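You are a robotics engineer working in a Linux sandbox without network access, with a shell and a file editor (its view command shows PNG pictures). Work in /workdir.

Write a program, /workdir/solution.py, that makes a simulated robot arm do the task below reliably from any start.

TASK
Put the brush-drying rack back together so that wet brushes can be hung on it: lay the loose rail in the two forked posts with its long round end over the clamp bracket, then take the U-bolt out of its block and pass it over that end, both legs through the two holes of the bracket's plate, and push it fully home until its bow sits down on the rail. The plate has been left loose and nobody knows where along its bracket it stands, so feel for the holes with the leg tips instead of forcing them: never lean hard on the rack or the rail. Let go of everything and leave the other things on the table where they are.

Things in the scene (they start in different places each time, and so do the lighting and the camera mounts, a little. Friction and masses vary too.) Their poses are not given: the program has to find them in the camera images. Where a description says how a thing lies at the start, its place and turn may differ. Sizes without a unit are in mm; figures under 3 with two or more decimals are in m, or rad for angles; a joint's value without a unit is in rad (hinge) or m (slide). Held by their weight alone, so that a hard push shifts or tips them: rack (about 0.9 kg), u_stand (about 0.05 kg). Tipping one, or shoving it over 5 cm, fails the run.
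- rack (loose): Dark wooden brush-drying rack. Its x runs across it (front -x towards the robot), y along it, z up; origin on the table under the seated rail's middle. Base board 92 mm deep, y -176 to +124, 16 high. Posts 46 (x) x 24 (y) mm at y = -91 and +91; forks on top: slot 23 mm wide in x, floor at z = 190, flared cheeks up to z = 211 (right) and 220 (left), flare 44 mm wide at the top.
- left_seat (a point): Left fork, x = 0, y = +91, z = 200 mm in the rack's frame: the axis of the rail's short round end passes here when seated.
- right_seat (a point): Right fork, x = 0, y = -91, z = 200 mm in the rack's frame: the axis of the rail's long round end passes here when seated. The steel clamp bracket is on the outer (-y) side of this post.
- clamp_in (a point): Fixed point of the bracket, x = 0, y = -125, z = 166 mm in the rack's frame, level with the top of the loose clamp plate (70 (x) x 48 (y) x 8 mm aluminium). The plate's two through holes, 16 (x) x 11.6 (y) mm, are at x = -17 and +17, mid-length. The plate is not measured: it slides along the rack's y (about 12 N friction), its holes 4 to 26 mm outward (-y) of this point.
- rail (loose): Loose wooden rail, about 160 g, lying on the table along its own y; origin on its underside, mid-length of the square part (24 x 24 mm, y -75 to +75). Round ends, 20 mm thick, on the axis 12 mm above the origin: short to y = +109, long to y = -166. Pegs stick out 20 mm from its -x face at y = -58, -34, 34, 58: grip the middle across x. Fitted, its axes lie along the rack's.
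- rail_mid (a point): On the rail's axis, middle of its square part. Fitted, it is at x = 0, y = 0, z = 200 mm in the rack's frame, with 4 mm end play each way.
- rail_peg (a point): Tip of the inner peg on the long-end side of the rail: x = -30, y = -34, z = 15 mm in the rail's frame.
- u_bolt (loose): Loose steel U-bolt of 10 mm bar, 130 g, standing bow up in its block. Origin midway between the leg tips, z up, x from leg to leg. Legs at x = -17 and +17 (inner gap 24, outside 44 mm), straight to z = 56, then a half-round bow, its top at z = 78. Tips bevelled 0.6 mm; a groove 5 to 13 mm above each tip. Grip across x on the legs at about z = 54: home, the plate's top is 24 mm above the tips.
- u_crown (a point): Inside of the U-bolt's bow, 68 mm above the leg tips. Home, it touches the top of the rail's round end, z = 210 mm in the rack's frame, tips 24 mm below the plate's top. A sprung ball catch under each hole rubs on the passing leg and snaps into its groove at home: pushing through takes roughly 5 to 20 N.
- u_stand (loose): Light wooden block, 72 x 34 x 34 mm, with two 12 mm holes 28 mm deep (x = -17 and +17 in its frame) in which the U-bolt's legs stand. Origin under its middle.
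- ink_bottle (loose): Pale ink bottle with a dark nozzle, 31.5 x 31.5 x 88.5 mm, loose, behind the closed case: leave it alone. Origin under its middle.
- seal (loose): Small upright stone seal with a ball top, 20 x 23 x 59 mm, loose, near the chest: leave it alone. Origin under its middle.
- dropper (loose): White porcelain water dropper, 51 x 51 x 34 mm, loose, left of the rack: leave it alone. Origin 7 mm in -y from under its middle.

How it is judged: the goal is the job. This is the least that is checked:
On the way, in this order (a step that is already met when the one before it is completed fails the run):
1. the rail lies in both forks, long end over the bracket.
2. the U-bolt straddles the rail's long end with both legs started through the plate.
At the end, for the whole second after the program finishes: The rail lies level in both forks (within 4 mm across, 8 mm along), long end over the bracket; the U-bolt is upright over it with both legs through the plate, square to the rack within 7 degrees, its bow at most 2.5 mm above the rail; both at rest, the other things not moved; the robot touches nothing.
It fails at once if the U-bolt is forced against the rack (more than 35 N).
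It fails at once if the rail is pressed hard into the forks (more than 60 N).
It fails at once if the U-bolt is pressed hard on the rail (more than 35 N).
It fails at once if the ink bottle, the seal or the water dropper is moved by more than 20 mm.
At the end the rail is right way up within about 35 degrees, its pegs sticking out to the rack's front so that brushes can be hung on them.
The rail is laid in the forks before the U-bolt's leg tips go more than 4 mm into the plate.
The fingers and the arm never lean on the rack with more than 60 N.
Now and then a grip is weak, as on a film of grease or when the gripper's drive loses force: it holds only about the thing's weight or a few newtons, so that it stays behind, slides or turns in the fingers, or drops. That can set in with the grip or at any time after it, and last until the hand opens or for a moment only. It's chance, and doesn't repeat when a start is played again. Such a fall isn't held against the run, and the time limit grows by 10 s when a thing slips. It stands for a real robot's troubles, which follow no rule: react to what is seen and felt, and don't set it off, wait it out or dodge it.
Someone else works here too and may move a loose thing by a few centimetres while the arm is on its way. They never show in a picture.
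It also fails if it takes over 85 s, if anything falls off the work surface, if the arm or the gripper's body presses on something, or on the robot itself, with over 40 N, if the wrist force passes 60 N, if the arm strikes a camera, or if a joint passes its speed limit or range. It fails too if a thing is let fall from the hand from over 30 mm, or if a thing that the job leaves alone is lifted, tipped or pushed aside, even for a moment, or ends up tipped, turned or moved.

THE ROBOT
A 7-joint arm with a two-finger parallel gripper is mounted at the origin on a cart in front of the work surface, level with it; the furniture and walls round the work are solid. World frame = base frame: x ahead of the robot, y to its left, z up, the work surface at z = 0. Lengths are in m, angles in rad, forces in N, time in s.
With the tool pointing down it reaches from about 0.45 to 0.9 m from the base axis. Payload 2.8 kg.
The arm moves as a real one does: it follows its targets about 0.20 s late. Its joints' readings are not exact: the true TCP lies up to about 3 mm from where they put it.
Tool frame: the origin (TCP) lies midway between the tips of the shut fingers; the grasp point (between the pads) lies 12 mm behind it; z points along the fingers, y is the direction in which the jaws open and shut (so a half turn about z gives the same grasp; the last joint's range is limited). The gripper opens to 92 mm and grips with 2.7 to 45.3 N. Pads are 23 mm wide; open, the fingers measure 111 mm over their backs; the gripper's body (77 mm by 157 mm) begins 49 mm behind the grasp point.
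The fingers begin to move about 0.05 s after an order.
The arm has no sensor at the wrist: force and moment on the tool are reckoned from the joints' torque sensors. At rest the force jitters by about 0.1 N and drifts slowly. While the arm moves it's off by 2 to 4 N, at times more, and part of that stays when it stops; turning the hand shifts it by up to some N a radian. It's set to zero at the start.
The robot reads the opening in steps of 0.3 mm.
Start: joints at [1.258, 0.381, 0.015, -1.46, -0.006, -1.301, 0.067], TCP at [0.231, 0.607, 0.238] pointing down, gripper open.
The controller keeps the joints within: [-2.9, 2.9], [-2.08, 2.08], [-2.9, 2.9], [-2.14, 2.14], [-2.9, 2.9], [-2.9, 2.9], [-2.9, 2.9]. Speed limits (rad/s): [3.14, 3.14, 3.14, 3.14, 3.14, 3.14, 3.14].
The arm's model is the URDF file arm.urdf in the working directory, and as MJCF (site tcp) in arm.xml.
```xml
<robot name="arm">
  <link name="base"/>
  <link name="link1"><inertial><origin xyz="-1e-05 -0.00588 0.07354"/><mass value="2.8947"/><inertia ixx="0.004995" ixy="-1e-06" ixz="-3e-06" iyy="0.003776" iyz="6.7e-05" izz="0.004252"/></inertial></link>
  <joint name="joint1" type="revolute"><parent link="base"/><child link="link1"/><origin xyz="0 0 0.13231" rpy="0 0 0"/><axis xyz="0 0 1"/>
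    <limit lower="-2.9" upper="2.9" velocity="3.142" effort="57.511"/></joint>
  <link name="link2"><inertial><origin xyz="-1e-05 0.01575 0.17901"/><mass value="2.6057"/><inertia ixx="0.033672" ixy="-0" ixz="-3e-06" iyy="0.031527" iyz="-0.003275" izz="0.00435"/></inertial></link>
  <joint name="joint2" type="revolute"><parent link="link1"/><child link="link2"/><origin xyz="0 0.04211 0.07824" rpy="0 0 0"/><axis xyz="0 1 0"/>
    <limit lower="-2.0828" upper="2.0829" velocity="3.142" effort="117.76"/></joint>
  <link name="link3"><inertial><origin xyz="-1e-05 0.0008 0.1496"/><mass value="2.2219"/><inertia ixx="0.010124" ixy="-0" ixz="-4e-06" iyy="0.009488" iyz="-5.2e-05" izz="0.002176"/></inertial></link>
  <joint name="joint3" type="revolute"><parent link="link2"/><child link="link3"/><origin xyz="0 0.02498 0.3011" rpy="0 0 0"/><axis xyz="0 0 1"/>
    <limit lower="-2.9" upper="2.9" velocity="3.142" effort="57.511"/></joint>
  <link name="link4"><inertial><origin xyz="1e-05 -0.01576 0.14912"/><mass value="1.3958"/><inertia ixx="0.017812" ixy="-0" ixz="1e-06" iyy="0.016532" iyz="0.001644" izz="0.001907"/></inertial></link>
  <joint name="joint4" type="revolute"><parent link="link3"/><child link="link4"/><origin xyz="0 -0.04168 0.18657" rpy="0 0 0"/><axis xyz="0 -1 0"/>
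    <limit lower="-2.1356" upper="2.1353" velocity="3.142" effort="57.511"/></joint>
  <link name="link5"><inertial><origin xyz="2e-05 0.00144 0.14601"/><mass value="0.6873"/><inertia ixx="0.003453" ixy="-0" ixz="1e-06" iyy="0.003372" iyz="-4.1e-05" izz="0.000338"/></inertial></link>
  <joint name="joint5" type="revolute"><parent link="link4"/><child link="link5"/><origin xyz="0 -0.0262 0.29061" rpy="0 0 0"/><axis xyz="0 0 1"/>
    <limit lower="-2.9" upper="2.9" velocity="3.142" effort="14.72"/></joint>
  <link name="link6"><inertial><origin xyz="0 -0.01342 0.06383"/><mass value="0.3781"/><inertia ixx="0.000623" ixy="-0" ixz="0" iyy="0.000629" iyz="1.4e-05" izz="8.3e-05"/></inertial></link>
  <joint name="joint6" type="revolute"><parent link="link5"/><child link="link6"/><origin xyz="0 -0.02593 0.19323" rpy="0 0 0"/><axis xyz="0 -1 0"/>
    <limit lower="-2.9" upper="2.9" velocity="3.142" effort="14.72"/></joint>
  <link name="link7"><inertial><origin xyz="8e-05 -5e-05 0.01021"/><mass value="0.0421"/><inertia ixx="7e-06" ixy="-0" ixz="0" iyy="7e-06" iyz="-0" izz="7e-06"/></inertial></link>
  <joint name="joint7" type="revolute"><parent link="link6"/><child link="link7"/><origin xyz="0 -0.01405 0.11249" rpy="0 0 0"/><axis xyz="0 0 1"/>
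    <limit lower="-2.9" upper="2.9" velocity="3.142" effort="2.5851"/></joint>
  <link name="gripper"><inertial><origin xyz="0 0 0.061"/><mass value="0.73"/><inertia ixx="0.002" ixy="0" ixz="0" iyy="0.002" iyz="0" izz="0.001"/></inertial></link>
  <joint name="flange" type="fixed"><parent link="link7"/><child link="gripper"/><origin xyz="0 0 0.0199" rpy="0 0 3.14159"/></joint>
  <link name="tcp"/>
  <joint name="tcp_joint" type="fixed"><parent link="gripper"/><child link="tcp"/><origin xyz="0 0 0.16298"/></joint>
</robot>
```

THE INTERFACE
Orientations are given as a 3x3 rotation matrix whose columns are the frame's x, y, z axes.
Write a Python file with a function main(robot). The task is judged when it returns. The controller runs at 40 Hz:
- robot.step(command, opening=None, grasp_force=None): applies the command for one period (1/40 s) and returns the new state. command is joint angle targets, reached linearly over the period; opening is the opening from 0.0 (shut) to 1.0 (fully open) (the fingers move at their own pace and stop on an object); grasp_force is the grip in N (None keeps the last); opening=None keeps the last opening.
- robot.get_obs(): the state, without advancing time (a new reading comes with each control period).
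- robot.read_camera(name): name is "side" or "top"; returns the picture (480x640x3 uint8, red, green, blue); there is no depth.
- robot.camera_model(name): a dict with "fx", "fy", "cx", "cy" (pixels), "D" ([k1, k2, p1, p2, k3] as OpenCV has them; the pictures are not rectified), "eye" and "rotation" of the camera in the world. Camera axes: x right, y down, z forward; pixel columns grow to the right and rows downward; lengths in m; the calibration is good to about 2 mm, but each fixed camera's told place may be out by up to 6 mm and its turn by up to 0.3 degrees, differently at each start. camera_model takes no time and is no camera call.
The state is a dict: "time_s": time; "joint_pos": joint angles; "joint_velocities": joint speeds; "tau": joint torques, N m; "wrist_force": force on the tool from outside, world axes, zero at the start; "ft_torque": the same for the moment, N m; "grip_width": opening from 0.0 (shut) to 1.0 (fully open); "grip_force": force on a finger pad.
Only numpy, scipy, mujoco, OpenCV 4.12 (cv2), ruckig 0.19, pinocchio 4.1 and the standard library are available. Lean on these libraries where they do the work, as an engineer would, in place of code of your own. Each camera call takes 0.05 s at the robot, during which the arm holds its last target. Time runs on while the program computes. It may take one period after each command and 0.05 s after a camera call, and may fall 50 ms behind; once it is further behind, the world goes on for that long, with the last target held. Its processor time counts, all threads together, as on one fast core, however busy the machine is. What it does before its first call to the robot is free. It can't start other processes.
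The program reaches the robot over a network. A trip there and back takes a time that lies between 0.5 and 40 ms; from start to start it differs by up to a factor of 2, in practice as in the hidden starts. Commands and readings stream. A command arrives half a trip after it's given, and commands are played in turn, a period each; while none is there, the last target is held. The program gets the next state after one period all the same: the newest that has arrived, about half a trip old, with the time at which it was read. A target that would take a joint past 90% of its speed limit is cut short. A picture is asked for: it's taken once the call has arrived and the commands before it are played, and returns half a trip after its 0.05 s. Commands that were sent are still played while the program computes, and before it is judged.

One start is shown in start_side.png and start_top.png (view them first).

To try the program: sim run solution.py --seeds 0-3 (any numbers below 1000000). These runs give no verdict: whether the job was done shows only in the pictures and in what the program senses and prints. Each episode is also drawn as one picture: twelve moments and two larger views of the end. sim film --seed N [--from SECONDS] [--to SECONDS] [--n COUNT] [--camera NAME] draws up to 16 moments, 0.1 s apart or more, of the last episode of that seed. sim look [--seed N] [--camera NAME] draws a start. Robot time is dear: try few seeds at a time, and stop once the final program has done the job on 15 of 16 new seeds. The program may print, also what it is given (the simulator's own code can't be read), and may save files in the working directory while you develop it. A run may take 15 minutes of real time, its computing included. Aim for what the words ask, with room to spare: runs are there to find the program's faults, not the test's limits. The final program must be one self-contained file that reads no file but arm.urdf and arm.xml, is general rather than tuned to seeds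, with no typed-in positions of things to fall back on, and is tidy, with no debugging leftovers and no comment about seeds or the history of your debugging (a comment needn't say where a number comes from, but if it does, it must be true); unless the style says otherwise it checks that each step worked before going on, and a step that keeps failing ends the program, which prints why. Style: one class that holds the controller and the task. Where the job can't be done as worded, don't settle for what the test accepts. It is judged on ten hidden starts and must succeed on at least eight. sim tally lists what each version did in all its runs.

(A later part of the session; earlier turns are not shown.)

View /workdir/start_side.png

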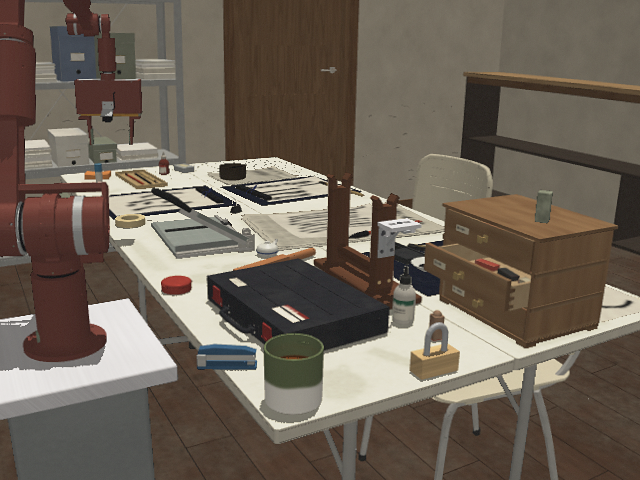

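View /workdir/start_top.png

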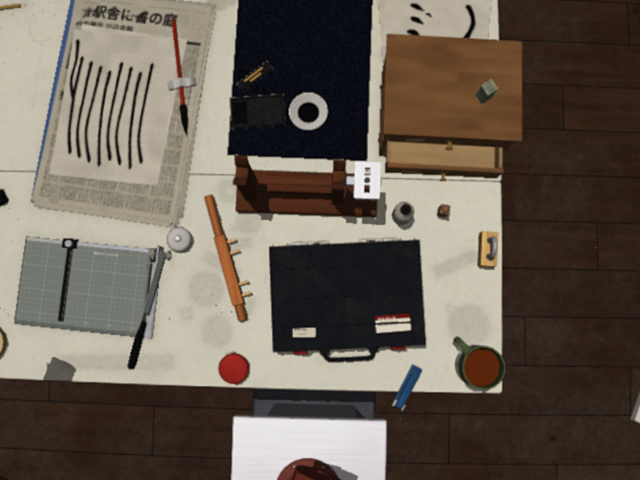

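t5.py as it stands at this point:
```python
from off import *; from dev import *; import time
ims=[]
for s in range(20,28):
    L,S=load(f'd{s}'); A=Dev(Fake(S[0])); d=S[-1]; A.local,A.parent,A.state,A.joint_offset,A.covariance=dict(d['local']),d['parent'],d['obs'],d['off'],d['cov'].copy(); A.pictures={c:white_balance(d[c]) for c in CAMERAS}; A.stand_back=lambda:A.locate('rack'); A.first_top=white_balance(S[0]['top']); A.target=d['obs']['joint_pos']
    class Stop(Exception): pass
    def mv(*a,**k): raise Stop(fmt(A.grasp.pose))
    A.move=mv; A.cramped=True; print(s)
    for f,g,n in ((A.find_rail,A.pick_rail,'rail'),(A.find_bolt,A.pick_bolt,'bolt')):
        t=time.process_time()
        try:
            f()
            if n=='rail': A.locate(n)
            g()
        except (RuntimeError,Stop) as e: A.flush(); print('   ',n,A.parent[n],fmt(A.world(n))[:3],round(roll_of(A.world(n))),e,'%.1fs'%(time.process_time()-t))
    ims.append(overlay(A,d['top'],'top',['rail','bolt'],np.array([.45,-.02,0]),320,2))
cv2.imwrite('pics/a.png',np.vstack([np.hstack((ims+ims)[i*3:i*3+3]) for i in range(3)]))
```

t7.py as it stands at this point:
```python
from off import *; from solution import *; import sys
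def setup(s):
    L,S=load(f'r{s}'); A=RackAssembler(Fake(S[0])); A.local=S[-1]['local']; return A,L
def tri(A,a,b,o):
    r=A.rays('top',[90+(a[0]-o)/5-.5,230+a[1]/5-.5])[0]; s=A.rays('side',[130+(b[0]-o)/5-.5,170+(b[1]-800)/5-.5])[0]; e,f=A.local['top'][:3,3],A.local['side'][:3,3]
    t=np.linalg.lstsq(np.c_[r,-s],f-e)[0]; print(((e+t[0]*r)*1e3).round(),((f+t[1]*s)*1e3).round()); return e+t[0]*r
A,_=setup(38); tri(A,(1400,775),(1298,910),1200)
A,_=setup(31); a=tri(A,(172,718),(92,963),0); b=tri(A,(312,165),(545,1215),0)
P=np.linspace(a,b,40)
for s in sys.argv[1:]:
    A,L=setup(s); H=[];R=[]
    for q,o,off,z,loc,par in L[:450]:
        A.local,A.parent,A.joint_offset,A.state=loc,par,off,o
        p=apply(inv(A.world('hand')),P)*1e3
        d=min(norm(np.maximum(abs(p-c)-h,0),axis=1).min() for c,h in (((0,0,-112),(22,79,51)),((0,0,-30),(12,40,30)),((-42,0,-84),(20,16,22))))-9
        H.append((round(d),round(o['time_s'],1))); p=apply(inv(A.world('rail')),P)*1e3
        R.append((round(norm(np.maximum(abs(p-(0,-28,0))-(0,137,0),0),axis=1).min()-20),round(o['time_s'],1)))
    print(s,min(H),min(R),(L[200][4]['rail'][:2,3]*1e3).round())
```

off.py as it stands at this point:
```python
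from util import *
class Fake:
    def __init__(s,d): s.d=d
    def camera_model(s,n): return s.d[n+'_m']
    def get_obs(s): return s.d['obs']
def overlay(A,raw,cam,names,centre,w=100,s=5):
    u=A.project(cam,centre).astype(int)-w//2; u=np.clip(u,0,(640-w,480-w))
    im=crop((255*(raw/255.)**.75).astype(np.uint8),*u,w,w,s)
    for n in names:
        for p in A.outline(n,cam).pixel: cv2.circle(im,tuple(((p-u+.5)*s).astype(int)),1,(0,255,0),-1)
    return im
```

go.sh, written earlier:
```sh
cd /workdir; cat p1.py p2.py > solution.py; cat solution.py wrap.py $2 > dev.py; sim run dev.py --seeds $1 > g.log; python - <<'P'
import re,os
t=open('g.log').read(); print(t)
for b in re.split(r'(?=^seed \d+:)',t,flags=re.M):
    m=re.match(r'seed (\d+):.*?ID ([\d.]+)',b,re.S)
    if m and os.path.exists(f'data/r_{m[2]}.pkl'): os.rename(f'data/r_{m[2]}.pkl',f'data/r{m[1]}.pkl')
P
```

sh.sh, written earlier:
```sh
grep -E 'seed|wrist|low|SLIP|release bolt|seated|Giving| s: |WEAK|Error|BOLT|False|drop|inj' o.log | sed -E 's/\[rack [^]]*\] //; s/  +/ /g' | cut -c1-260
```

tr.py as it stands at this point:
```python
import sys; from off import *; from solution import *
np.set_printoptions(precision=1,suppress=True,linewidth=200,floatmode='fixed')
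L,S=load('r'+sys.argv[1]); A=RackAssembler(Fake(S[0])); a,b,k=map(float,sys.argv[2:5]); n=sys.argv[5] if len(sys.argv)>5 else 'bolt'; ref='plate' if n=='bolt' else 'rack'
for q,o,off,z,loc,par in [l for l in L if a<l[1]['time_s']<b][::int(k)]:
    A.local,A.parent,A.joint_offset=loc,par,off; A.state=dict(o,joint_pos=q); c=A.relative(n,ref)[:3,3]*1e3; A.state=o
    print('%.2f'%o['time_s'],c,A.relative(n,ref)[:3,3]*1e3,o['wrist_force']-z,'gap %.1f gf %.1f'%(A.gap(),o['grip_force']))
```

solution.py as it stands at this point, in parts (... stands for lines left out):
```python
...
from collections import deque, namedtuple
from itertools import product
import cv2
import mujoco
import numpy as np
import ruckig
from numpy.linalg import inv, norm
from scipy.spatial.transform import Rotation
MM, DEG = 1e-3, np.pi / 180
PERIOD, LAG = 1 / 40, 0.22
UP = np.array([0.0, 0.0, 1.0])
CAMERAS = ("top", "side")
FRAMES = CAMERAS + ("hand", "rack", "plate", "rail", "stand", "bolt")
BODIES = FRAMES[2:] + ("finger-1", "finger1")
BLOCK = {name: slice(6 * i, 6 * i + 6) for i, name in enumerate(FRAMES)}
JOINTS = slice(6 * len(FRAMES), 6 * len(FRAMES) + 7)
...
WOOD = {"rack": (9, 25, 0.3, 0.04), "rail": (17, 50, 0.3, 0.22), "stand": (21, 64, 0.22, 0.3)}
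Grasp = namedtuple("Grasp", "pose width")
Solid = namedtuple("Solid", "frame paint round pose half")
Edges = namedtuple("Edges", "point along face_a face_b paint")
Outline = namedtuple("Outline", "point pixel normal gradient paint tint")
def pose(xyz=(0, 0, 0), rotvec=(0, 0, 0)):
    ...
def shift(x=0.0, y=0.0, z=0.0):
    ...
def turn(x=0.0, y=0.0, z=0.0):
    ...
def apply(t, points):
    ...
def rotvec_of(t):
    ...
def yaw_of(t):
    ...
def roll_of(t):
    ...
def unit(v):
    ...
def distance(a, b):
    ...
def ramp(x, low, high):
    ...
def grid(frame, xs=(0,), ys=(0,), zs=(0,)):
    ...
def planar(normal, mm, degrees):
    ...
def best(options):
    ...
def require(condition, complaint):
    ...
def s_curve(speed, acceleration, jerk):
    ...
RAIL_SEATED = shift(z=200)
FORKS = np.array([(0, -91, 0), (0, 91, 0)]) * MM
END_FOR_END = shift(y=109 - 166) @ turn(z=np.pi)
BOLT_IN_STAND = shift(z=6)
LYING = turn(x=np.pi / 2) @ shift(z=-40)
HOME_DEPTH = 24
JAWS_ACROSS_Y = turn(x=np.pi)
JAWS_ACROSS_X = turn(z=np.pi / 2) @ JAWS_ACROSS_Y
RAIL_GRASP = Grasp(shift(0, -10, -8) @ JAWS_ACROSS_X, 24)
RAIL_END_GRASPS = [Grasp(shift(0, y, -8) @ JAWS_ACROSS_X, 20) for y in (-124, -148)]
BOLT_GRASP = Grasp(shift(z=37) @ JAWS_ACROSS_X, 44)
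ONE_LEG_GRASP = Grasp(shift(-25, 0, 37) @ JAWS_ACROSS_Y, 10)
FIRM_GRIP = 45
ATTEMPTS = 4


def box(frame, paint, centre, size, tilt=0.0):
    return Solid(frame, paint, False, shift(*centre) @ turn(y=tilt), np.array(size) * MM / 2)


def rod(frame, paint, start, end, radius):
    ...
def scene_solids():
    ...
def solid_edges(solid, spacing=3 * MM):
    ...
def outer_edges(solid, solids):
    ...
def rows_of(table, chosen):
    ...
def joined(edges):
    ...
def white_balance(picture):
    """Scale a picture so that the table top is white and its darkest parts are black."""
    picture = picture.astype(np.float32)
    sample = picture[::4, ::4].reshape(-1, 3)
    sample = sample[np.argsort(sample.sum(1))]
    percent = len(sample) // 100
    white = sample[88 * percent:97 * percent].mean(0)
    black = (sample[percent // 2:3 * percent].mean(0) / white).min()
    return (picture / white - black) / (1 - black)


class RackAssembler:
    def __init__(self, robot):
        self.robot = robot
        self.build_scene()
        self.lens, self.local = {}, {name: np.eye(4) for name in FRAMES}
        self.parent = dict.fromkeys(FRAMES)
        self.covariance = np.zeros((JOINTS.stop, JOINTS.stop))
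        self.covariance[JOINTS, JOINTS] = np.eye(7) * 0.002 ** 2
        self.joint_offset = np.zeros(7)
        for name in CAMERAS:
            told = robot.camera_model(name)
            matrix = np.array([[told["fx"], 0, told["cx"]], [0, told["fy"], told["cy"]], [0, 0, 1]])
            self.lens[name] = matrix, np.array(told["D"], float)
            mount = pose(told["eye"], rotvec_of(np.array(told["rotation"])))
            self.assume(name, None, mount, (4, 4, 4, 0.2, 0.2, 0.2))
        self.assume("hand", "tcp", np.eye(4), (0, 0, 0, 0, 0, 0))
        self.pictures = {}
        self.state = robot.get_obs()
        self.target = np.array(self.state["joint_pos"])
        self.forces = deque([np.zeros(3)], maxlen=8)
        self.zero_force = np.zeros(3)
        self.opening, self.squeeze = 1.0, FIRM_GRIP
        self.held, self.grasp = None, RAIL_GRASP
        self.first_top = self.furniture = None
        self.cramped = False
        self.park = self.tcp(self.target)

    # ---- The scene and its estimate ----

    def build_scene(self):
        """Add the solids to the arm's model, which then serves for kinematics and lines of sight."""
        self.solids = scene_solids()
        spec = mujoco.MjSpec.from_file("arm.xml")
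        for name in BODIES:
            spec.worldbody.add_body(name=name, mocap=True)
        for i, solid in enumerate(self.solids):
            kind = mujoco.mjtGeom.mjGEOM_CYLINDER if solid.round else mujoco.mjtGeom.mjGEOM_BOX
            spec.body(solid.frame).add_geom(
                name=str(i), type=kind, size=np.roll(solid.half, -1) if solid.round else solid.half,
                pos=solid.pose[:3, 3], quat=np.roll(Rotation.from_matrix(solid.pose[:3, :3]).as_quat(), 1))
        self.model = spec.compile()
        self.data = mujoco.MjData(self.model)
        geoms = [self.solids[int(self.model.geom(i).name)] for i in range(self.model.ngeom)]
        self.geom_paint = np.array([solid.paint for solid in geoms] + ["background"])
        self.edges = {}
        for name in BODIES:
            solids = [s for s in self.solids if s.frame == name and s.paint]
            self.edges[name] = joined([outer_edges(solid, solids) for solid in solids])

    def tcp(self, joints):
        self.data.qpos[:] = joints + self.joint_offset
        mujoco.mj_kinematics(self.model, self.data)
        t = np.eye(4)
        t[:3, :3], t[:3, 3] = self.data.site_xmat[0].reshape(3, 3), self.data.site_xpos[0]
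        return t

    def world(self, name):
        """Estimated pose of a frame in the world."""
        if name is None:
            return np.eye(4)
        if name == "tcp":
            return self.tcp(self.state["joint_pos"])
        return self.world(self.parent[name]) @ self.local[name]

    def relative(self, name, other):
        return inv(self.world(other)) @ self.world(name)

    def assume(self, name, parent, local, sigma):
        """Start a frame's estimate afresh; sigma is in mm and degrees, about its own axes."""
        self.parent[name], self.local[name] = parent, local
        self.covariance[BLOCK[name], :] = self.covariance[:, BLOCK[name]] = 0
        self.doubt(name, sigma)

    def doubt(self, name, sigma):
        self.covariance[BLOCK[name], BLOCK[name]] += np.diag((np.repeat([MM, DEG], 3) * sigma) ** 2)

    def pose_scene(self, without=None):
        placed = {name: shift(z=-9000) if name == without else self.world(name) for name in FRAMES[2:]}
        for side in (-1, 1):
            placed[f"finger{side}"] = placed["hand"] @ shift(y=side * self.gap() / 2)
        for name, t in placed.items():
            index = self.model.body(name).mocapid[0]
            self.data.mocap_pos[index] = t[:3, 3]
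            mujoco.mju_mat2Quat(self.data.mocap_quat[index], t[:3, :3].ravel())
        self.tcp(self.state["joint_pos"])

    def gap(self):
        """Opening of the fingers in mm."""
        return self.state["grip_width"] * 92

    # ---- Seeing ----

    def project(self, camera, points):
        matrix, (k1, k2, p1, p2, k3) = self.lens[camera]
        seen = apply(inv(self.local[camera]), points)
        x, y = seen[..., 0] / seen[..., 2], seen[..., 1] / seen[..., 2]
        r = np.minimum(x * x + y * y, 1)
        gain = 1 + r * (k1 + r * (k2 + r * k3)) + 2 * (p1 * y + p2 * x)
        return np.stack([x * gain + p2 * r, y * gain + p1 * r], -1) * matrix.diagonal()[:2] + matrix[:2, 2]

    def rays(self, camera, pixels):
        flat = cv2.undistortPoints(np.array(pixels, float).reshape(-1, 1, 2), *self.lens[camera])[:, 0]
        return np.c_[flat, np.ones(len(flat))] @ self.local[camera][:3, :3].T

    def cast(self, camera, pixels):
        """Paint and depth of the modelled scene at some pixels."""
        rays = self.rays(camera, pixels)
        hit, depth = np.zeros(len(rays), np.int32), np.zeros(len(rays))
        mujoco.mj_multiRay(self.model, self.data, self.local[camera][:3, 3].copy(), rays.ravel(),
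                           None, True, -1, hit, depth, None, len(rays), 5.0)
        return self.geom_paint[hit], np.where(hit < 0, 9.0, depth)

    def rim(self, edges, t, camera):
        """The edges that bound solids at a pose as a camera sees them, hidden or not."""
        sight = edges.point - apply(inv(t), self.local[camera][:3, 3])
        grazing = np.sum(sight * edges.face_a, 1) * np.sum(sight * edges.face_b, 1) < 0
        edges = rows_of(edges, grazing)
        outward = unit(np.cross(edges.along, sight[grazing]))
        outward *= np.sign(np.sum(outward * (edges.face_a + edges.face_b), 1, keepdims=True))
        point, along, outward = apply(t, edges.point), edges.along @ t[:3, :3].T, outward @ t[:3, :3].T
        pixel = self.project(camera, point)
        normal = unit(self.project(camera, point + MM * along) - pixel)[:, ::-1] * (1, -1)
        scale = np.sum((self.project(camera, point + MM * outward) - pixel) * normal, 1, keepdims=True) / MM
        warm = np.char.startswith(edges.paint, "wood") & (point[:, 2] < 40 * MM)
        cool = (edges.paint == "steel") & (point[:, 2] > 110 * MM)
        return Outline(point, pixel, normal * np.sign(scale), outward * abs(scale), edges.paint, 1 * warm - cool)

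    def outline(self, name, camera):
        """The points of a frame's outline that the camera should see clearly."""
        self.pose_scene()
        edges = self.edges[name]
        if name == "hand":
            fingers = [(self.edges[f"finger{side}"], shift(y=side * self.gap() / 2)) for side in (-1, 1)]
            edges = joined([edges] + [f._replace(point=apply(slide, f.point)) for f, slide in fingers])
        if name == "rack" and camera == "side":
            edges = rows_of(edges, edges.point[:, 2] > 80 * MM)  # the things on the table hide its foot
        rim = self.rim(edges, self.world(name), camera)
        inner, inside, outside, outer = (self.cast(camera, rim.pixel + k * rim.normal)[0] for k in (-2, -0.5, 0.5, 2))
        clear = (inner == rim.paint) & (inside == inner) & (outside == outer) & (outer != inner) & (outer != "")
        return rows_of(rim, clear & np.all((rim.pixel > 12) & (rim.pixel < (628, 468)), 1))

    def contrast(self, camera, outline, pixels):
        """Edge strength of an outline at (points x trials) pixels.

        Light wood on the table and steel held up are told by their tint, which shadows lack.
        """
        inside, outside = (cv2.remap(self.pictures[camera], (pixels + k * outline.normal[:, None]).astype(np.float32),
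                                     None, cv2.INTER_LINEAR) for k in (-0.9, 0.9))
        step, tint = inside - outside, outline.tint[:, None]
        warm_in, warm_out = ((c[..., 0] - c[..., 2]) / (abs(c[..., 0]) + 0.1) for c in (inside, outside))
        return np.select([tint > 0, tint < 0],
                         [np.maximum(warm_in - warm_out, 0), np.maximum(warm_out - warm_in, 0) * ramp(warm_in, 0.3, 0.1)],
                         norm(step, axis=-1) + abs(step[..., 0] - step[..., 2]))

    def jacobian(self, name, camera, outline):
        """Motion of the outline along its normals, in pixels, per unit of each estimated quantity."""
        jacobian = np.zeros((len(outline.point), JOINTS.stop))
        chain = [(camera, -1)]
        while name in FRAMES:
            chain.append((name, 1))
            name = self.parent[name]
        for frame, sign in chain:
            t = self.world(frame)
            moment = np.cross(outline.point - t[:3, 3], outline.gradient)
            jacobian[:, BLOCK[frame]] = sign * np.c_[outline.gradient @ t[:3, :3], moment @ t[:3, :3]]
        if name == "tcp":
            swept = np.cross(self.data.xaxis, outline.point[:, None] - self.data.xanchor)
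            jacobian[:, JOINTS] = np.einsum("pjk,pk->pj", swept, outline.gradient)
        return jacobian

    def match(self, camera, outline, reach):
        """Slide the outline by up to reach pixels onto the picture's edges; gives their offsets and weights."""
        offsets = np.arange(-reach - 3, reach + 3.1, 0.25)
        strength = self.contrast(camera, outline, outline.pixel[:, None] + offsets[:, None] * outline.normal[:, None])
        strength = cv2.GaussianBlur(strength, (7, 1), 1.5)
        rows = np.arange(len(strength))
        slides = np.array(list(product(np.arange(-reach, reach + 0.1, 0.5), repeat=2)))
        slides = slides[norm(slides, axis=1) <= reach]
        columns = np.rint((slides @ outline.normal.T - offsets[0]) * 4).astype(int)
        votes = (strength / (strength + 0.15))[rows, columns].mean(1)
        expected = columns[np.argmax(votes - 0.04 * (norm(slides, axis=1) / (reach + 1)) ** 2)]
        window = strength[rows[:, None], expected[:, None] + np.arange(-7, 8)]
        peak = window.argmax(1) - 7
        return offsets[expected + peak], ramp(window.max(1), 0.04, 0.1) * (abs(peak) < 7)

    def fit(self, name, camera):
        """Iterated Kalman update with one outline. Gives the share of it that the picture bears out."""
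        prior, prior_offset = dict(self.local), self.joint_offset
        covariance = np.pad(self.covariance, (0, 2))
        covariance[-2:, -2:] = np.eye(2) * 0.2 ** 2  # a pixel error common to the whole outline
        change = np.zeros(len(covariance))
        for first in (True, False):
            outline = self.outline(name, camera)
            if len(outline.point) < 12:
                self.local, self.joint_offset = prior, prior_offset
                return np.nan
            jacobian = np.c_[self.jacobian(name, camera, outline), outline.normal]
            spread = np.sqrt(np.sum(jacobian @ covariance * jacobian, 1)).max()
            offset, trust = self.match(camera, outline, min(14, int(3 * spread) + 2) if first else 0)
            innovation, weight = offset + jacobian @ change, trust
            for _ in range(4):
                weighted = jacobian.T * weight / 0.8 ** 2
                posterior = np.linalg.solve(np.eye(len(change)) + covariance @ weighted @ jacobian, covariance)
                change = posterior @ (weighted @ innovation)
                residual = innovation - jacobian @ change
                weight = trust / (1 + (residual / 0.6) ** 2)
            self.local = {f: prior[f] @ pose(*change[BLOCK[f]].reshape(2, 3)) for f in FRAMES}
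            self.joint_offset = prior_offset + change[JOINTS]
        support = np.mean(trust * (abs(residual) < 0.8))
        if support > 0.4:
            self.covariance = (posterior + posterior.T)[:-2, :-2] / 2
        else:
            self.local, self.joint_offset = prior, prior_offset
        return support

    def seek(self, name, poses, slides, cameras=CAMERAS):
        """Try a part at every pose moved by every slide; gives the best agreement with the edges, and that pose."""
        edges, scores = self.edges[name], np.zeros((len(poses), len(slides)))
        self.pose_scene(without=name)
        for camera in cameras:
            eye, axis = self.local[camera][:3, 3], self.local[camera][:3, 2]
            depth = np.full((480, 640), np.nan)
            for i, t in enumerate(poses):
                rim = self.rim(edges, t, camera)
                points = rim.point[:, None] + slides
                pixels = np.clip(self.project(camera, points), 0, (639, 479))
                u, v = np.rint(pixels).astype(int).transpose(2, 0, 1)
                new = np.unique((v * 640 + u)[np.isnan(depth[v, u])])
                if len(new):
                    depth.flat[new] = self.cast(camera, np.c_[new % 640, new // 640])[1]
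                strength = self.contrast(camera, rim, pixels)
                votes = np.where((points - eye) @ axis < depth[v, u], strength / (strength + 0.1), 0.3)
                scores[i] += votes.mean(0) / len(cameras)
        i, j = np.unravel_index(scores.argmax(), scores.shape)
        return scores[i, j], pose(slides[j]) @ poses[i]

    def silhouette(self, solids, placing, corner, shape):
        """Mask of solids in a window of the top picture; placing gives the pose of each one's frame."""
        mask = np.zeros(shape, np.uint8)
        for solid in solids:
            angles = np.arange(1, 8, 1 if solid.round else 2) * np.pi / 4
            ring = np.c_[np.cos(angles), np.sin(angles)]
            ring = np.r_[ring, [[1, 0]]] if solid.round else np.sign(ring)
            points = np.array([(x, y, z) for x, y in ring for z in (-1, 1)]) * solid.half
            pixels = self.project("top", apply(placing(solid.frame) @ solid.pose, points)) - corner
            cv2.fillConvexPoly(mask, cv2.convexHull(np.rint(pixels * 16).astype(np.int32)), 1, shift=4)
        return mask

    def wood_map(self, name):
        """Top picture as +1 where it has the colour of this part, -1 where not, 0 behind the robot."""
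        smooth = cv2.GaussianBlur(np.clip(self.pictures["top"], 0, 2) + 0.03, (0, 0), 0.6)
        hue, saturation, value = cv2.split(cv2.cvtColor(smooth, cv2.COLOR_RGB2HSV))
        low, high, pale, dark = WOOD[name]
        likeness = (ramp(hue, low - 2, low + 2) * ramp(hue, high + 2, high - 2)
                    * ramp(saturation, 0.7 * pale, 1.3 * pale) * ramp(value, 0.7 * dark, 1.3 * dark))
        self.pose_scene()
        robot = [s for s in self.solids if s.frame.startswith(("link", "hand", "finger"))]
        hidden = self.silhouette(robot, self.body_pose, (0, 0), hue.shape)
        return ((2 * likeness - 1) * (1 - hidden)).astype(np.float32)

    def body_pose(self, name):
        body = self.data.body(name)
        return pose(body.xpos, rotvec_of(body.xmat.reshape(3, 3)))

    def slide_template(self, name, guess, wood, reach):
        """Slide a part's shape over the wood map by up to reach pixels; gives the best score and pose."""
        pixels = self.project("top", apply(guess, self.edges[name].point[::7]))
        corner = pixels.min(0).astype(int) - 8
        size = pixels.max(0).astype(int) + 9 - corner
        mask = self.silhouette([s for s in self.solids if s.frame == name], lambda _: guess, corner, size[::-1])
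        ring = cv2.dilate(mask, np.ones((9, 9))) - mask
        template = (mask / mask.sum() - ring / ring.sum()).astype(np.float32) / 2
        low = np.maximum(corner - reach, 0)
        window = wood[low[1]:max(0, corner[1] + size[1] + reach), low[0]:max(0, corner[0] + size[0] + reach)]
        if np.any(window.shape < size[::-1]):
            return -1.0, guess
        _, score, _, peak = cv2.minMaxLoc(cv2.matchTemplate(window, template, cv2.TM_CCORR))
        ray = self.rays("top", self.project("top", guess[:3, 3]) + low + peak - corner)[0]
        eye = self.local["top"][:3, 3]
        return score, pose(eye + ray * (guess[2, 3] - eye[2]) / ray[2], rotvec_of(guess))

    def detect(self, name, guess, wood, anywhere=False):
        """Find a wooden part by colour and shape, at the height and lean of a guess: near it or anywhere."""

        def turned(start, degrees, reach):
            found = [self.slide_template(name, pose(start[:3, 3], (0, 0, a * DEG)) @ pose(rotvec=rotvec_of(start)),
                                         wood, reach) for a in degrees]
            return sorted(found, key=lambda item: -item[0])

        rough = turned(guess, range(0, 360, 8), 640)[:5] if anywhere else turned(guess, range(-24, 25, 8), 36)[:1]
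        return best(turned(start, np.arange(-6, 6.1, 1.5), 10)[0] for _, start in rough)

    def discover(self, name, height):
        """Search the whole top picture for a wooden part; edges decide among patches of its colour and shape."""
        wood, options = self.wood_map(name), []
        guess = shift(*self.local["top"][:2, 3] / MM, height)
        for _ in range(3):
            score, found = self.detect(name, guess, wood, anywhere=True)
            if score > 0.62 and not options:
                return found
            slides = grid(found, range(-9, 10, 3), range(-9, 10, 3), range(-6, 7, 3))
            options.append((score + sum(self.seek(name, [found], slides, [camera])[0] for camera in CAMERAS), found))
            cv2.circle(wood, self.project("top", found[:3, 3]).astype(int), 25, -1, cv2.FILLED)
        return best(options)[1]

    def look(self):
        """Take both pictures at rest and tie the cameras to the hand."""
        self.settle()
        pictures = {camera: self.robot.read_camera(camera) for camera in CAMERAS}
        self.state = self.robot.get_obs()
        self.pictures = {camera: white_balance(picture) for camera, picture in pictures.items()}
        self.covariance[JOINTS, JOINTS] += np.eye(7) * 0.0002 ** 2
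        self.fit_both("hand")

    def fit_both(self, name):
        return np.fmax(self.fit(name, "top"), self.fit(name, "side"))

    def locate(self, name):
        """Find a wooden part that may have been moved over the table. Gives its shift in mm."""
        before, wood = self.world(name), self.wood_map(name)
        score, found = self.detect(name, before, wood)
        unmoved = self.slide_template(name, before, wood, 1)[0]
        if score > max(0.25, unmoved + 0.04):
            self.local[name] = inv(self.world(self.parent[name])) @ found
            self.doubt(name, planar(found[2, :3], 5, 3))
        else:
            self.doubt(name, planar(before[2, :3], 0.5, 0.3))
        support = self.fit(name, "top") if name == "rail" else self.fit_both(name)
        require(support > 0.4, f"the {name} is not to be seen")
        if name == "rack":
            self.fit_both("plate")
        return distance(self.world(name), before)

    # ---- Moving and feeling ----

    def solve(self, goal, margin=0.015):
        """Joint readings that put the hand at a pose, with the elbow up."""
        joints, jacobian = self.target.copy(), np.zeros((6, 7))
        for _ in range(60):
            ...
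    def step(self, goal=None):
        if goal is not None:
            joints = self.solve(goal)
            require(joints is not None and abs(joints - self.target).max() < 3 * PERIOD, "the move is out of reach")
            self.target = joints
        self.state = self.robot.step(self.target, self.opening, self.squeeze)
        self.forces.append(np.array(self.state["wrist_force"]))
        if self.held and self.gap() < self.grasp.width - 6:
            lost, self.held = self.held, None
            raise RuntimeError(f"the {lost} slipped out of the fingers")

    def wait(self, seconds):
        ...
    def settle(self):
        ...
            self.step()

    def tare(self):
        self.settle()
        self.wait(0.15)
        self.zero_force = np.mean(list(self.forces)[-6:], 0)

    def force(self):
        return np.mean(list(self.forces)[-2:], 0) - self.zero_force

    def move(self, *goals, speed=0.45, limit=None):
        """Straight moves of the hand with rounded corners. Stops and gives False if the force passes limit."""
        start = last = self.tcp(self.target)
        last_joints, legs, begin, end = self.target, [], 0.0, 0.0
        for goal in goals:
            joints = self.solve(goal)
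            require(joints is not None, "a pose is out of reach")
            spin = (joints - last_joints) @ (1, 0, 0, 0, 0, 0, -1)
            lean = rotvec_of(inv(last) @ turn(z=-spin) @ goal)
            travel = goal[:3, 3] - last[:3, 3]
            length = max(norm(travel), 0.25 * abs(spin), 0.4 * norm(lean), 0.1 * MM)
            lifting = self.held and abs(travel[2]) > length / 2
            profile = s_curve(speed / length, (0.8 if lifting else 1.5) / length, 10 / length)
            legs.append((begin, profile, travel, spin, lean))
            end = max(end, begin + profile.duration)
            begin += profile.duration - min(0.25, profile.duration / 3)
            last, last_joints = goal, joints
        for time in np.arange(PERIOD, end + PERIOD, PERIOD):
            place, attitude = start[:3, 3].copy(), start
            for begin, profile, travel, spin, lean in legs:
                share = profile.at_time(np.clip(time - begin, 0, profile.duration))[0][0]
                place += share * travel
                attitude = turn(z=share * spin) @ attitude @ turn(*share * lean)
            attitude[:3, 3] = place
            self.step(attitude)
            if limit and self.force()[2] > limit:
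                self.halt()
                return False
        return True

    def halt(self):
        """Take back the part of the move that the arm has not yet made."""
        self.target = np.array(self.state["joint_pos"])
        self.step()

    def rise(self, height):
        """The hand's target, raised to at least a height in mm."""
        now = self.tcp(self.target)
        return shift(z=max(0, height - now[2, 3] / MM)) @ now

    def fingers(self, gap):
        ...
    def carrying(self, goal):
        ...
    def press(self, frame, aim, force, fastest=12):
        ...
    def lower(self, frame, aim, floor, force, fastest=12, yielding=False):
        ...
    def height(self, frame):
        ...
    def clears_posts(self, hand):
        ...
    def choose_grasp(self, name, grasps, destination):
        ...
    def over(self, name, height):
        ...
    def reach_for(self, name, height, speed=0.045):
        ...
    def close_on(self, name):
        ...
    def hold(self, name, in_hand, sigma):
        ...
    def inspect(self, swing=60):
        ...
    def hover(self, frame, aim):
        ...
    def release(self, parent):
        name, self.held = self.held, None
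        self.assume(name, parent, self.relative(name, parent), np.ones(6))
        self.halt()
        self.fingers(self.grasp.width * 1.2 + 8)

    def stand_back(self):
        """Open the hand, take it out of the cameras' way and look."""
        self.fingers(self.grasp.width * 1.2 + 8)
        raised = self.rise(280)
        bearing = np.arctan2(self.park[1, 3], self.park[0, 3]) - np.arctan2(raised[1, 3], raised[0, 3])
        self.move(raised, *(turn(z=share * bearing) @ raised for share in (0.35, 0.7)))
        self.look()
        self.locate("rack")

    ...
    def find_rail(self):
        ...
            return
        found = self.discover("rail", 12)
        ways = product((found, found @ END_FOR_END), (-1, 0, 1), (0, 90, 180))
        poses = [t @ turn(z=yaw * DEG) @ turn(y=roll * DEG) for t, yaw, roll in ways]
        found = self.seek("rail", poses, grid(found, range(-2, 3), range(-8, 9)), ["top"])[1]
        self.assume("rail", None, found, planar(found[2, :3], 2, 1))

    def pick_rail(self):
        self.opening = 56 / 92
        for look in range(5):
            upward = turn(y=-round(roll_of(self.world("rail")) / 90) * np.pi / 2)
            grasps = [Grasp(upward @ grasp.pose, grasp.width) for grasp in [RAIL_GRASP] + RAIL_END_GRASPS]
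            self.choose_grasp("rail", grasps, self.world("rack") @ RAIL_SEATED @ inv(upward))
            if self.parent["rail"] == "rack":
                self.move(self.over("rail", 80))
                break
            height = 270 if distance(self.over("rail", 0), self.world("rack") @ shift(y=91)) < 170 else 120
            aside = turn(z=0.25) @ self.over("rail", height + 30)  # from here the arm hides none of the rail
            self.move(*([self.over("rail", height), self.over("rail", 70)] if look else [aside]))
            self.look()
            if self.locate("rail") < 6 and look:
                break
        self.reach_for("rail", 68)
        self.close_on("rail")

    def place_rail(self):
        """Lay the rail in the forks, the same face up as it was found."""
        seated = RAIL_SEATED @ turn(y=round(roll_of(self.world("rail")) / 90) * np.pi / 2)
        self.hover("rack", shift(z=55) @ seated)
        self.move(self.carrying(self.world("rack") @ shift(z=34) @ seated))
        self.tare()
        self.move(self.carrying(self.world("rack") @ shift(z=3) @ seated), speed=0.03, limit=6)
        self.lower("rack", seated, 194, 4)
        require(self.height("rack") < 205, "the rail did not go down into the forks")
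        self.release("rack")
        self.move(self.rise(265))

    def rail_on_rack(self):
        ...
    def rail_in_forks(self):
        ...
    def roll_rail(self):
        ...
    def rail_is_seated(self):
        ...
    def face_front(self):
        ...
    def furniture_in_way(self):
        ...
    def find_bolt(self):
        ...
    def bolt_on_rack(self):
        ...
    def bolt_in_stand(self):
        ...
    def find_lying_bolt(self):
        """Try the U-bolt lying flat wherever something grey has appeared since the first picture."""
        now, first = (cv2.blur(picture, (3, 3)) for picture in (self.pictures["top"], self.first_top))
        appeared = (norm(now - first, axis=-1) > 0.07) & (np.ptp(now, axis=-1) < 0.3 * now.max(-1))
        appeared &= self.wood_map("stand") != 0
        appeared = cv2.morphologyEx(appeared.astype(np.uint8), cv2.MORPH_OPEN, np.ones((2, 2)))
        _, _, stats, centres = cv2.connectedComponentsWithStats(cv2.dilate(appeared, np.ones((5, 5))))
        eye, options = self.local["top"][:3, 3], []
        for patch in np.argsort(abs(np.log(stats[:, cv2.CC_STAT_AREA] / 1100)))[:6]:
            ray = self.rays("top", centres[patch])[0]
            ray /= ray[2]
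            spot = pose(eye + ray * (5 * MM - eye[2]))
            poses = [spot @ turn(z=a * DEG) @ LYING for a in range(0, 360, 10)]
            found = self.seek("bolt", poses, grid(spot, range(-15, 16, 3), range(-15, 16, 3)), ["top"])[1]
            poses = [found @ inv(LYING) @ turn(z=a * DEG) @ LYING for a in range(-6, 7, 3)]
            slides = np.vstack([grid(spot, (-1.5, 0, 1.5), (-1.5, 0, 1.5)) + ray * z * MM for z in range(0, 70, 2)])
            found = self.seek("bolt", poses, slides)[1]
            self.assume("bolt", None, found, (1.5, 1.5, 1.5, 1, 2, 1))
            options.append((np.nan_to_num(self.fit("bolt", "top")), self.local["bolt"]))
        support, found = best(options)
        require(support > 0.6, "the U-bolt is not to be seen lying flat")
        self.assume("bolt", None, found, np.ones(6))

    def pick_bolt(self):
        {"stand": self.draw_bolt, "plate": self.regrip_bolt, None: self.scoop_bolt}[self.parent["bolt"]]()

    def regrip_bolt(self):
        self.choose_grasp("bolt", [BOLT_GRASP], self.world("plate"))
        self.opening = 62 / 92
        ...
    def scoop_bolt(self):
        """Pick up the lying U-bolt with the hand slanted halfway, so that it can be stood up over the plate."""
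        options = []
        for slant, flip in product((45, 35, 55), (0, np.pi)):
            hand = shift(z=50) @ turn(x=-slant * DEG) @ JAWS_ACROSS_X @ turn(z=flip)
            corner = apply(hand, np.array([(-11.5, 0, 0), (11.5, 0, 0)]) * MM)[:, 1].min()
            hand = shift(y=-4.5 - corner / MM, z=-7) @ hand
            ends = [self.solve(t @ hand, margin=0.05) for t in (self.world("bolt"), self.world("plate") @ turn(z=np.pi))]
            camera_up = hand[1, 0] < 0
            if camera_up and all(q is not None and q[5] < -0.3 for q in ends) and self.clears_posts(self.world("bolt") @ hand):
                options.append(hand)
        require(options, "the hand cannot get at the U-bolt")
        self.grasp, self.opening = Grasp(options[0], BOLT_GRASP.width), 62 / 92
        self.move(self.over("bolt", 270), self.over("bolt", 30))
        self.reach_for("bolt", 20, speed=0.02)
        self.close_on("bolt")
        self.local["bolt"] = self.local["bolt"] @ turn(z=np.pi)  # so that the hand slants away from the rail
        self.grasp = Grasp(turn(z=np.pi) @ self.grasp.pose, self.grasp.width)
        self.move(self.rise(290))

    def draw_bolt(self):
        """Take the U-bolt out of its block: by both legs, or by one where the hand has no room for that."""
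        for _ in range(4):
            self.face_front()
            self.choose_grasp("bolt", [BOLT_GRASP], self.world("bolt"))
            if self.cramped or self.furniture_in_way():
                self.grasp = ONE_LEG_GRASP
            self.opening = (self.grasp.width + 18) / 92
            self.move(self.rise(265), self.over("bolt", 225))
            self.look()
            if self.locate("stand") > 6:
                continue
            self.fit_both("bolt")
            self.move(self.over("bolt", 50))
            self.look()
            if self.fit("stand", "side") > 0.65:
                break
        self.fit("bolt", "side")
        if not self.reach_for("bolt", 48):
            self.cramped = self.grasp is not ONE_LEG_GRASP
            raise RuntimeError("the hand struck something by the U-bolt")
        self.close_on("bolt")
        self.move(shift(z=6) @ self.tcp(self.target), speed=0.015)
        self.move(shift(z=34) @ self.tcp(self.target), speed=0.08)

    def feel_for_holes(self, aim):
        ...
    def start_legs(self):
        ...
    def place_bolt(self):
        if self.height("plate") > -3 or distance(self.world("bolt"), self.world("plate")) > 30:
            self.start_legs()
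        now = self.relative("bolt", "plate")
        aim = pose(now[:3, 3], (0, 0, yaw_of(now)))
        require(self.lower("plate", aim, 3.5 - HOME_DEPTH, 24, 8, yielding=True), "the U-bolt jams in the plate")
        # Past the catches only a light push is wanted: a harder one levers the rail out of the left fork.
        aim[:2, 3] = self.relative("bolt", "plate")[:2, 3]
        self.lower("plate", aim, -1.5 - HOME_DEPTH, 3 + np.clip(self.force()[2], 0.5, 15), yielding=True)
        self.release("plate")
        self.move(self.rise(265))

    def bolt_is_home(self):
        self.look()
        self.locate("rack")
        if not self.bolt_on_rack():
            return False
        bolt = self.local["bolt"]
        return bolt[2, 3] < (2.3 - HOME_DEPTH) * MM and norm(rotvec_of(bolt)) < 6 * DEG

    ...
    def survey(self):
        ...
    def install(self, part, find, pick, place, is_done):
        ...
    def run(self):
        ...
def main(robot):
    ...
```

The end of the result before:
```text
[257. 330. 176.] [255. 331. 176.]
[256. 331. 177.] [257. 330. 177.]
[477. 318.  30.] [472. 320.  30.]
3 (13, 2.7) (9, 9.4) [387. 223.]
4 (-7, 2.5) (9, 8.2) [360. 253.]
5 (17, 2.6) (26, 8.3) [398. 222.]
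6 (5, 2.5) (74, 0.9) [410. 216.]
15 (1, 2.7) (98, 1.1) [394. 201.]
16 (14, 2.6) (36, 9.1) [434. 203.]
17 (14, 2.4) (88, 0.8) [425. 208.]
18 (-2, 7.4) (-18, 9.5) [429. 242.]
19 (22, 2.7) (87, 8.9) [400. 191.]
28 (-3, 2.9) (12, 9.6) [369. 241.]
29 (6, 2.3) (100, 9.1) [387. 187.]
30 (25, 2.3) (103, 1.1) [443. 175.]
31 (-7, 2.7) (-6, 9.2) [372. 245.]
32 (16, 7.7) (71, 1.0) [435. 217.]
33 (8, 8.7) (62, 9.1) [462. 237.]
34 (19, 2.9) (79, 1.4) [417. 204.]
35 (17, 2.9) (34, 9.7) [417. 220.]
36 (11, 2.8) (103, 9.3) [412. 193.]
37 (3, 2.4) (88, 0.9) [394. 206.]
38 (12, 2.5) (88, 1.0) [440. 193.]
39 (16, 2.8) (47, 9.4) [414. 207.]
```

```bash
cd /workdir; python - <<'E'
s=open('p1.py').read()
s=s.replace("deque([np.zeros(3)]","deque([np.zeros(6)]").replace("self.zero_force = np.zeros(3)","self.zero_force = np.zeros(6)")
s=s.replace("ATTEMPTS = 4","CLEAR_HEIGHT = 270  # the fingertips pass over everything on the table\nATTEMPTS = 4")
open('p1.py','w').write(s)
s=open('p2.py').read()
s=s.replace('np.array(self.state["wrist_force"])','np.r_[self.state["wrist_force"], self.state["ft_torque"]]')
s=s.replace('''    def force(self):
''','''    def force(self):
        """Force and moment on the hand since the last tare."""
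''')
s=s.replace("self.rise(265)","self.rise()").replace("self.rise(280)","self.rise()").replace("self.rise(290)","self.rise()").replace("def rise(self, height)","def rise(self, height=CLEAR_HEIGHT)")
a=s.index('            height = 270 if'); b=s.index('    def place_rail')
s=s[:a]+'''            high = self.over("rail", CLEAR_HEIGHT - 20)
            aside = turn(z=0.25) @ high  # from here the arm hides none of the rail
            self.move(*([self.rise(200), high, self.over("rail", 80)] if look else [aside]))
            self.look()
            if self.locate("rail") < 6 and look:
                break
        if not self.reach_for("rail", 78) and distance(self.world("hand"), self.over("rail", 0)) > 9:
            self.sidestep()
        self.close_on("rail")
        if self.world("rail")[2, 3] < 100 * MM:  # edge away from whatever overhangs its far side
            jaws = self.world("hand")[:3, 1]
            inward = jaws * np.sign(jaws @ (self.world("plate")[:3, 3] - self.world("hand")[:3, 3]))
            self.move(self.rise(40), pose(18 * MM * inward) @ self.rise(120))

    def sidestep(self):
        """Come down beside what stopped the hand's body, wide open, and draw the rail in with one finger."""
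        hand = self.world("hand")
        struck = np.sign(np.cross(UP, self.last_bump[3:]) @ hand[:3, 1])
        self.grasp = self.grasp._replace(pose=self.grasp.pose @ shift(y=-26 * struck))
        self.opening = 1.0
        self.move(shift(z=20) @ hand)
        self.reach_for("rail", 20 + hand[2, 3] / MM)
        for self.opening in np.linspace(1, 0.3, 30):
            self.step()

'''+s[b:]
s=s.replace('''                self.halt()
                return False''','''                self.last_bump = self.force()
                self.halt()
                return False''')
s=s.replace('self.height("rack") < 205','self.height("rack") < 216')
s=s.replace("-1.5 - HOME_DEPTH, 3 + np.clip","-1 - HOME_DEPTH, 2 + np.clip")
s=s.replace('''        bolt = self.local["bolt"]
        return bolt[2, 3] < (2.3 - HOME_DEPTH) * MM and norm(rotvec_of(bolt)) < 6 * DEG''','''        crown = apply(self.relative("bolt", "rack"), 68 * MM * UP)
        rail_top = apply(self.local["rail"], crown * (0, 1, 0))[2] + 10 * MM
        return crown[2] - rail_top < 2.2 * MM and norm(rotvec_of(self.local["bolt"])) < 6 * DEG''')
a=s.index('        appeared &= self.wood_map'); b=s.index('    def pick_bolt')
s=s[:a]+'''        patches = np.where(appeared & (self.wood_map("stand") != 0), 1, -1).astype(np.float32)
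        guess, options = shift(*self.local["top"][:2, 3] / MM, 25) @ LYING, []
        for _ in range(3):
            spot = self.detect("bolt", guess, patches, anywhere=True)[1] @ inv(LYING)
            cv2.circle(patches, self.project("top", spot[:3, 3]).astype(int), 25, -1, cv2.FILLED)
            sight = spot[:3, 3] - self.local["top"][:3, 3]
            steps = np.arange(-3, 3.1, 1.5)
            slides = np.vstack([grid(spot, steps, steps) + sight / sight[2] * z * MM for z in range(-20, 45, 2)])
            found = self.seek("bolt", [spot @ turn(z=a * DEG) @ LYING for a in range(-6, 7, 3)], slides)[1]
            self.assume("bolt", None, found, (1.5, 1.5, 1.5, 1, 2, 1))
            options.append((np.nan_to_num(self.fit("bolt", "top")), self.local["bolt"]))
        support, found = best(options)
        require(support > 0.6, "the U-bolt is not to be seen lying flat")
        self.assume("bolt", None, found, np.ones(6))

'''+s[b:]
open('p2.py','w').write(s)
s=open('p1.py').read()
s=s.replace("self.zero_force = np.zeros(6)","self.zero_force = self.last_bump = np.zeros(6)")
open('p1.py','w').write(s)
E
sed -i "s/o\['wrist_force'\]-z,/o['wrist_force']-z[:3],/" tr.py; sed -i 's/s.force());/s.force()[:3]);/' wrap.py
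cat p1.py p2.py > solution.py; cat solution.py wrap.py > dev.py; OMP_NUM_THREADS=1 python t5.py | grep -E -B1 'bolt None|Error' | cut -c1-320
cat > inj2.py <<'E'

class Dev(Dev):
    done=False
    def feel_for_holes(s,aim):
        if not s.done:
            s.done=True; s.local['plate']=s.local['plate']@shift(y=DY); s.local['bolt']=s.local['bolt']@turn(z=DA*DEG); print('inj',DY,DA)
            super().feel_for_holes(aim); s.local['plate']=s.local['plate']@shift(y=-DY)
        else: super().feel_for_holes(aim)
E
: > o.log; for c in "31 2.2,0" "28 -4,1.5" "4 1,5"; do set -- $c; (cat inj2.py; echo "DY,DA=$2") > inj.py; bash go.sh $1 inj.py >> o.log; done; bash sh.sh; python t7.py 31 28 4
```

```text
    [rack 0.74 d2] <bolt 0.19> <bolt 0.26> BOLT False [  0.  22.  -4. -52.  -0.   0.] [stand 0.90 d2] bol/t54 bol/s11 [bolt 0.44 d186] <bolt 0.64> bol/t41 [bolt 0.44 d485] <bolt 0.47> bol/t25 [bolt 0.44 d490] <bolt 0.43> bol/t30
    bolt None [265.4 473.9  63. ] -16 the U-bolt is not to be seen lying flat 1.7s
--
    [rack 0.81 d0] <bolt 0.17> <bolt 0.21> BOLT False [ -2. -18.  -4.   8.  -0.   0.] [stand 0.90 d2] bol/s19 [bolt 0.67 d299] <bolt 0.58> bol/t57 [bolt 0.50 d181] <bolt 0.58> bol/t36 [bolt 0.42 d172] <bolt 0.37> bol/t26
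    bolt None [226.9 -58.7  61. ] 3 the U-bolt is not to be seen lying flat 2.1s
--
    [rack 0.75 d0] <bolt 0.26> <bolt 0.32> BOLT False [  0.  20.  -4. -52.  -0.   0.] [stand 0.89 d2] bol/t33 bol/s10 [bolt 0.83 d64] <bolt 0.85> [bolt 0.45 d276] <bolt 0.37> bol/t16 [bolt 0.42 d165] <bolt 0.46> bol/t16
    bolt None [390.  -71.9  58.9] -154 [   0.     3.6   43.   100.8 -100.8   41.8] 1.7s
seed 31: ran (44.94 s, 3.88 s of it while the program computed)
 {'wrist_N': 3.62, 'joint_speed': 0.56}; upsets: ['rail was moved 18 mm at 4.2 s']
 inj 2.2 0
 9 t35.5 <bolt 0.44> <bolt 0.43> low-5:1@[-1. -5.1]
 10 t38.4 han/t52 <bolt 0.44> <bolt 0.43> low-20:1@[ 1.5 -20.8] low-25:0@[ 1.4 -23.3]
 release bolt [ -0.9 1.4 -23.3 0. 0. -0.1] [-0.61 -1.26 2.6 ]
 The rail is seated and the U-bolt is home.
 11 t43.0 <bolt 0.47> BOLT True [ -2.3 -0. -22.8 -1.1 -0.2 0.1] <rail 0.64> <rail 0.67> RAIL True [ -2.3 0.1 200.4 -0.1 -8.9 -0. ]
seed 28: ran (47.51 s, 4.05 s of it while the program computed)
 {'wrist_N': 4.39, 'joint_speed': 0.38}
 inj -4 1.5
 8 t34.1 <bolt 0.44> <bolt 0.44> low-5:0@[0.3 0.9] low-5:1@[ 3.9 -5. ]
 9 t41.0 han/t41 <bolt 0.45> <bolt 0.45> low-20:1@[ -0.3 -20.5] low-25:0@[ -0.5 -22.8]
 release bolt [ -1.8 -0.5 -22.8 0. 0. -0. ] [-0.03 -0.67 2.64]
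 The rail is seated and the U-bolt is home.
 10 t45.7 <bolt 0.47> BOLT True [ -2. -0.1 -22.8 -0. -0.4 -0.5] <rail 0.66> <rail 0.69> RAIL True [ -2.4 -0.2 200.6 -0.1 -9.8 -0.3]
seed 4: ran (48.48 s, 3.98 s of it while the program computed)
 {'wrist_N': 6.28, 'joint_speed': 0.37}
 inj 1 5
 34.9 s: the move is out of reach
 10 t39.5 <bolt 0.49> <bolt 0.50> low-5:1@[-0.6 -5.1]
 11 t42.0 <bolt 0.47> <bolt 0.47> low-20:1@[ -0.5 -20.6] low-25:0@[ -0.5 -22.6]
 release bolt [ -1.1 -0.5 -22.6 -0. 0. 0. ] [-0.31 -0.9 4.65]
 The rail is seated and the U-bolt is home.
 12 t46.8 <bolt 0.48> BOLT True [ -2.1 -0. -22.7 1.5 -0.5 0.1] <rail 0.66> <rail 0.67> RAIL True [ -2.1 -0.1 200.3 -0. -10.9 -0.2]
[257. 330. 176.] [255. 331. 176.]
[256. 331. 176.] [257. 331. 176.]
[477. 318.  30.] [472. 321.  30.]
31 (-5, 10.4) (12, 12.9) [373. 244.]
28 (8, 9.1) (28, 11.4) [369. 241.]
4 (-6, 8.5) (26, 11.1) [360. 253.]
```

```bash
cd /workdir; python - <<'E'
s=open('p2.py').read()
s=s.replace('''    # ---- Moving and''','''    def has_stayed(self, name):
        """Whether a part under the hand, and so half hidden, fits no place nearby better than its own."""
        t = self.world(name)
        near, far = (-2, 0, 2), range(-45, 46, 3)
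        unmoved = self.seek(name, [t], grid(np.eye(4), near, near))[0]
        poses = [pose(t[:3, 3], (0, 0, a * DEG)) @ pose(rotvec=rotvec_of(t)) for a in (-8, -4, 0, 4, 8)]
        return self.seek(name, poses, grid(np.eye(4), far, far))[0] < unmoved + 0.015

    # ---- Moving and''')
a=s.index('        for look in range(5):'); b=s.index('        if not self.reach_for("rail", 78)')
s=s[:a]+'''        self.plan_rail_grasp()
        for _ in range(0 if self.parent["rail"] == "rack" else 3):
            self.move(self.rise(230), turn(z=0.2) @ self.over("rail", 240))  # from here the arm hides little of it
            self.look()
            self.locate("rail")
            self.plan_rail_grasp()
            self.move(self.over("rail", 230), self.over("rail", 78))
            self.look()
            if self.has_stayed("rail"):
                break
'''+s[b:]
s=s.replace('''    def pick_rail(self):''','''    def plan_rail_grasp(self):
        upward = inv(face_up(self.world("rail")))
        grasps = [Grasp(upward @ grasp.pose, grasp.width) for grasp in RAIL_GRASPS]
        self.choose_grasp("rail", grasps, self.world("rack") @ RAIL_SEATED @ inv(upward))

    def pick_rail(self):''')
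s=s.replace('turn(y=round(roll_of(self.world("rail")) / 90) * np.pi / 2)','face_up(self.world("rail"))')
s=s.replace('''            if self.fit("stand", "side") > 0.65:
                break
''','''            if self.has_stayed("stand") and self.fit("stand", "side") > 0.6:
                break
''')
s=s.replace('require(support > 0.6, "the U-bolt is not to be seen lying','require(support > 0.5, "the U-bolt is not to be seen lying')
open('p2.py','w').write(s)
s=open('p1.py').read()
a=s.index('RAIL_GRASP = '); b=s.index('BOLT_GRASP = ')
s=s[:a]+'RAIL_GRASPS = [Grasp(shift(0, y, -8) @ JAWS_ACROSS_X, width) for y, width in ((-10, 24), (-124, 20), (-148, 20))]\n'+s[b:]
s=s.replace("None, RAIL_GRASP","None, RAIL_GRASPS[0]")
s=s.replace('''def unit(''','''def face_up(t):
    """The whole quarter turns in a pose's roll."""
    return turn(y=round(roll_of(t) / 90) * np.pi / 2)


def unit(''')
open('p1.py','w').write(s)
E
cat p1.py p2.py > solution.py; cat solution.py wrap.py > dev.py
cat > t8.py <<'E'
from off import *; from dev import *; import time
for s in (3,15,28,29,30,32,33,34,35,36,37,38,39):
    L,S=load(f'r{s}'); A=Dev(Fake(S[0])); out=[]
    j=[i for i,d in enumerate(S) if d['parent']['bolt']=='stand' and d['parent']['rail']=='rack' and A.tcp(d['obs']['joint_pos'])[2,3]<.12][0]
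    for n,d in (('rail',S[2]),('stand',S[j])):
        A.pictures={c:white_balance(d[c]) for c in CAMERAS}; o=''
        for p in (shift(),shift(y=15),shift(y=-15),shift(y=33),shift(15),shift(-24),shift(20,20)@turn(z=.1),shift(-10,20)@turn(z=.25)):
            A.local,A.parent,A.state,A.joint_offset,A.covariance=dict(d['local']),d['parent'],d['obs'],d['off'],d['cov'].copy(); A.local[n]=A.local[n]@p; t=time.time(); o+='ms'[int(A.has_stayed(n))]
        out+=[o,'%.2f'%(time.time()-t)]
    print(s,*out)
E
OMP_NUM_THREADS=1 python t8.py
```

```text
3 smmmmmmm 0.45 smmmmmmm 0.14
15 smmmmmmm 0.46 smmmmmmm 0.13
28 smmmmmmm 0.41 smmmmmmm 0.12
29 smmmmmmm 0.38 smmmmmmm 0.12
30 smmmmmmm 0.39 smmmmmmm 0.12
32 smmmmmmm 0.37 smmmmmmm 0.12
33 smmmmmmm 0.38 smmmmmmm 0.13
34 smmmmmmm 0.39 smmmmmmm 0.13
35 smmmmmmm 0.49 smmmmmmm 0.16
36 smmmmmmm 0.59 smmmmmmm 0.15
37 smmmmmmm 0.56 smmmmmmm 0.15
38 smmmmmmm 0.63 smmmmmmm 0.24
39 smmmmmmm 0.68 smmmmmmm 0.24
```

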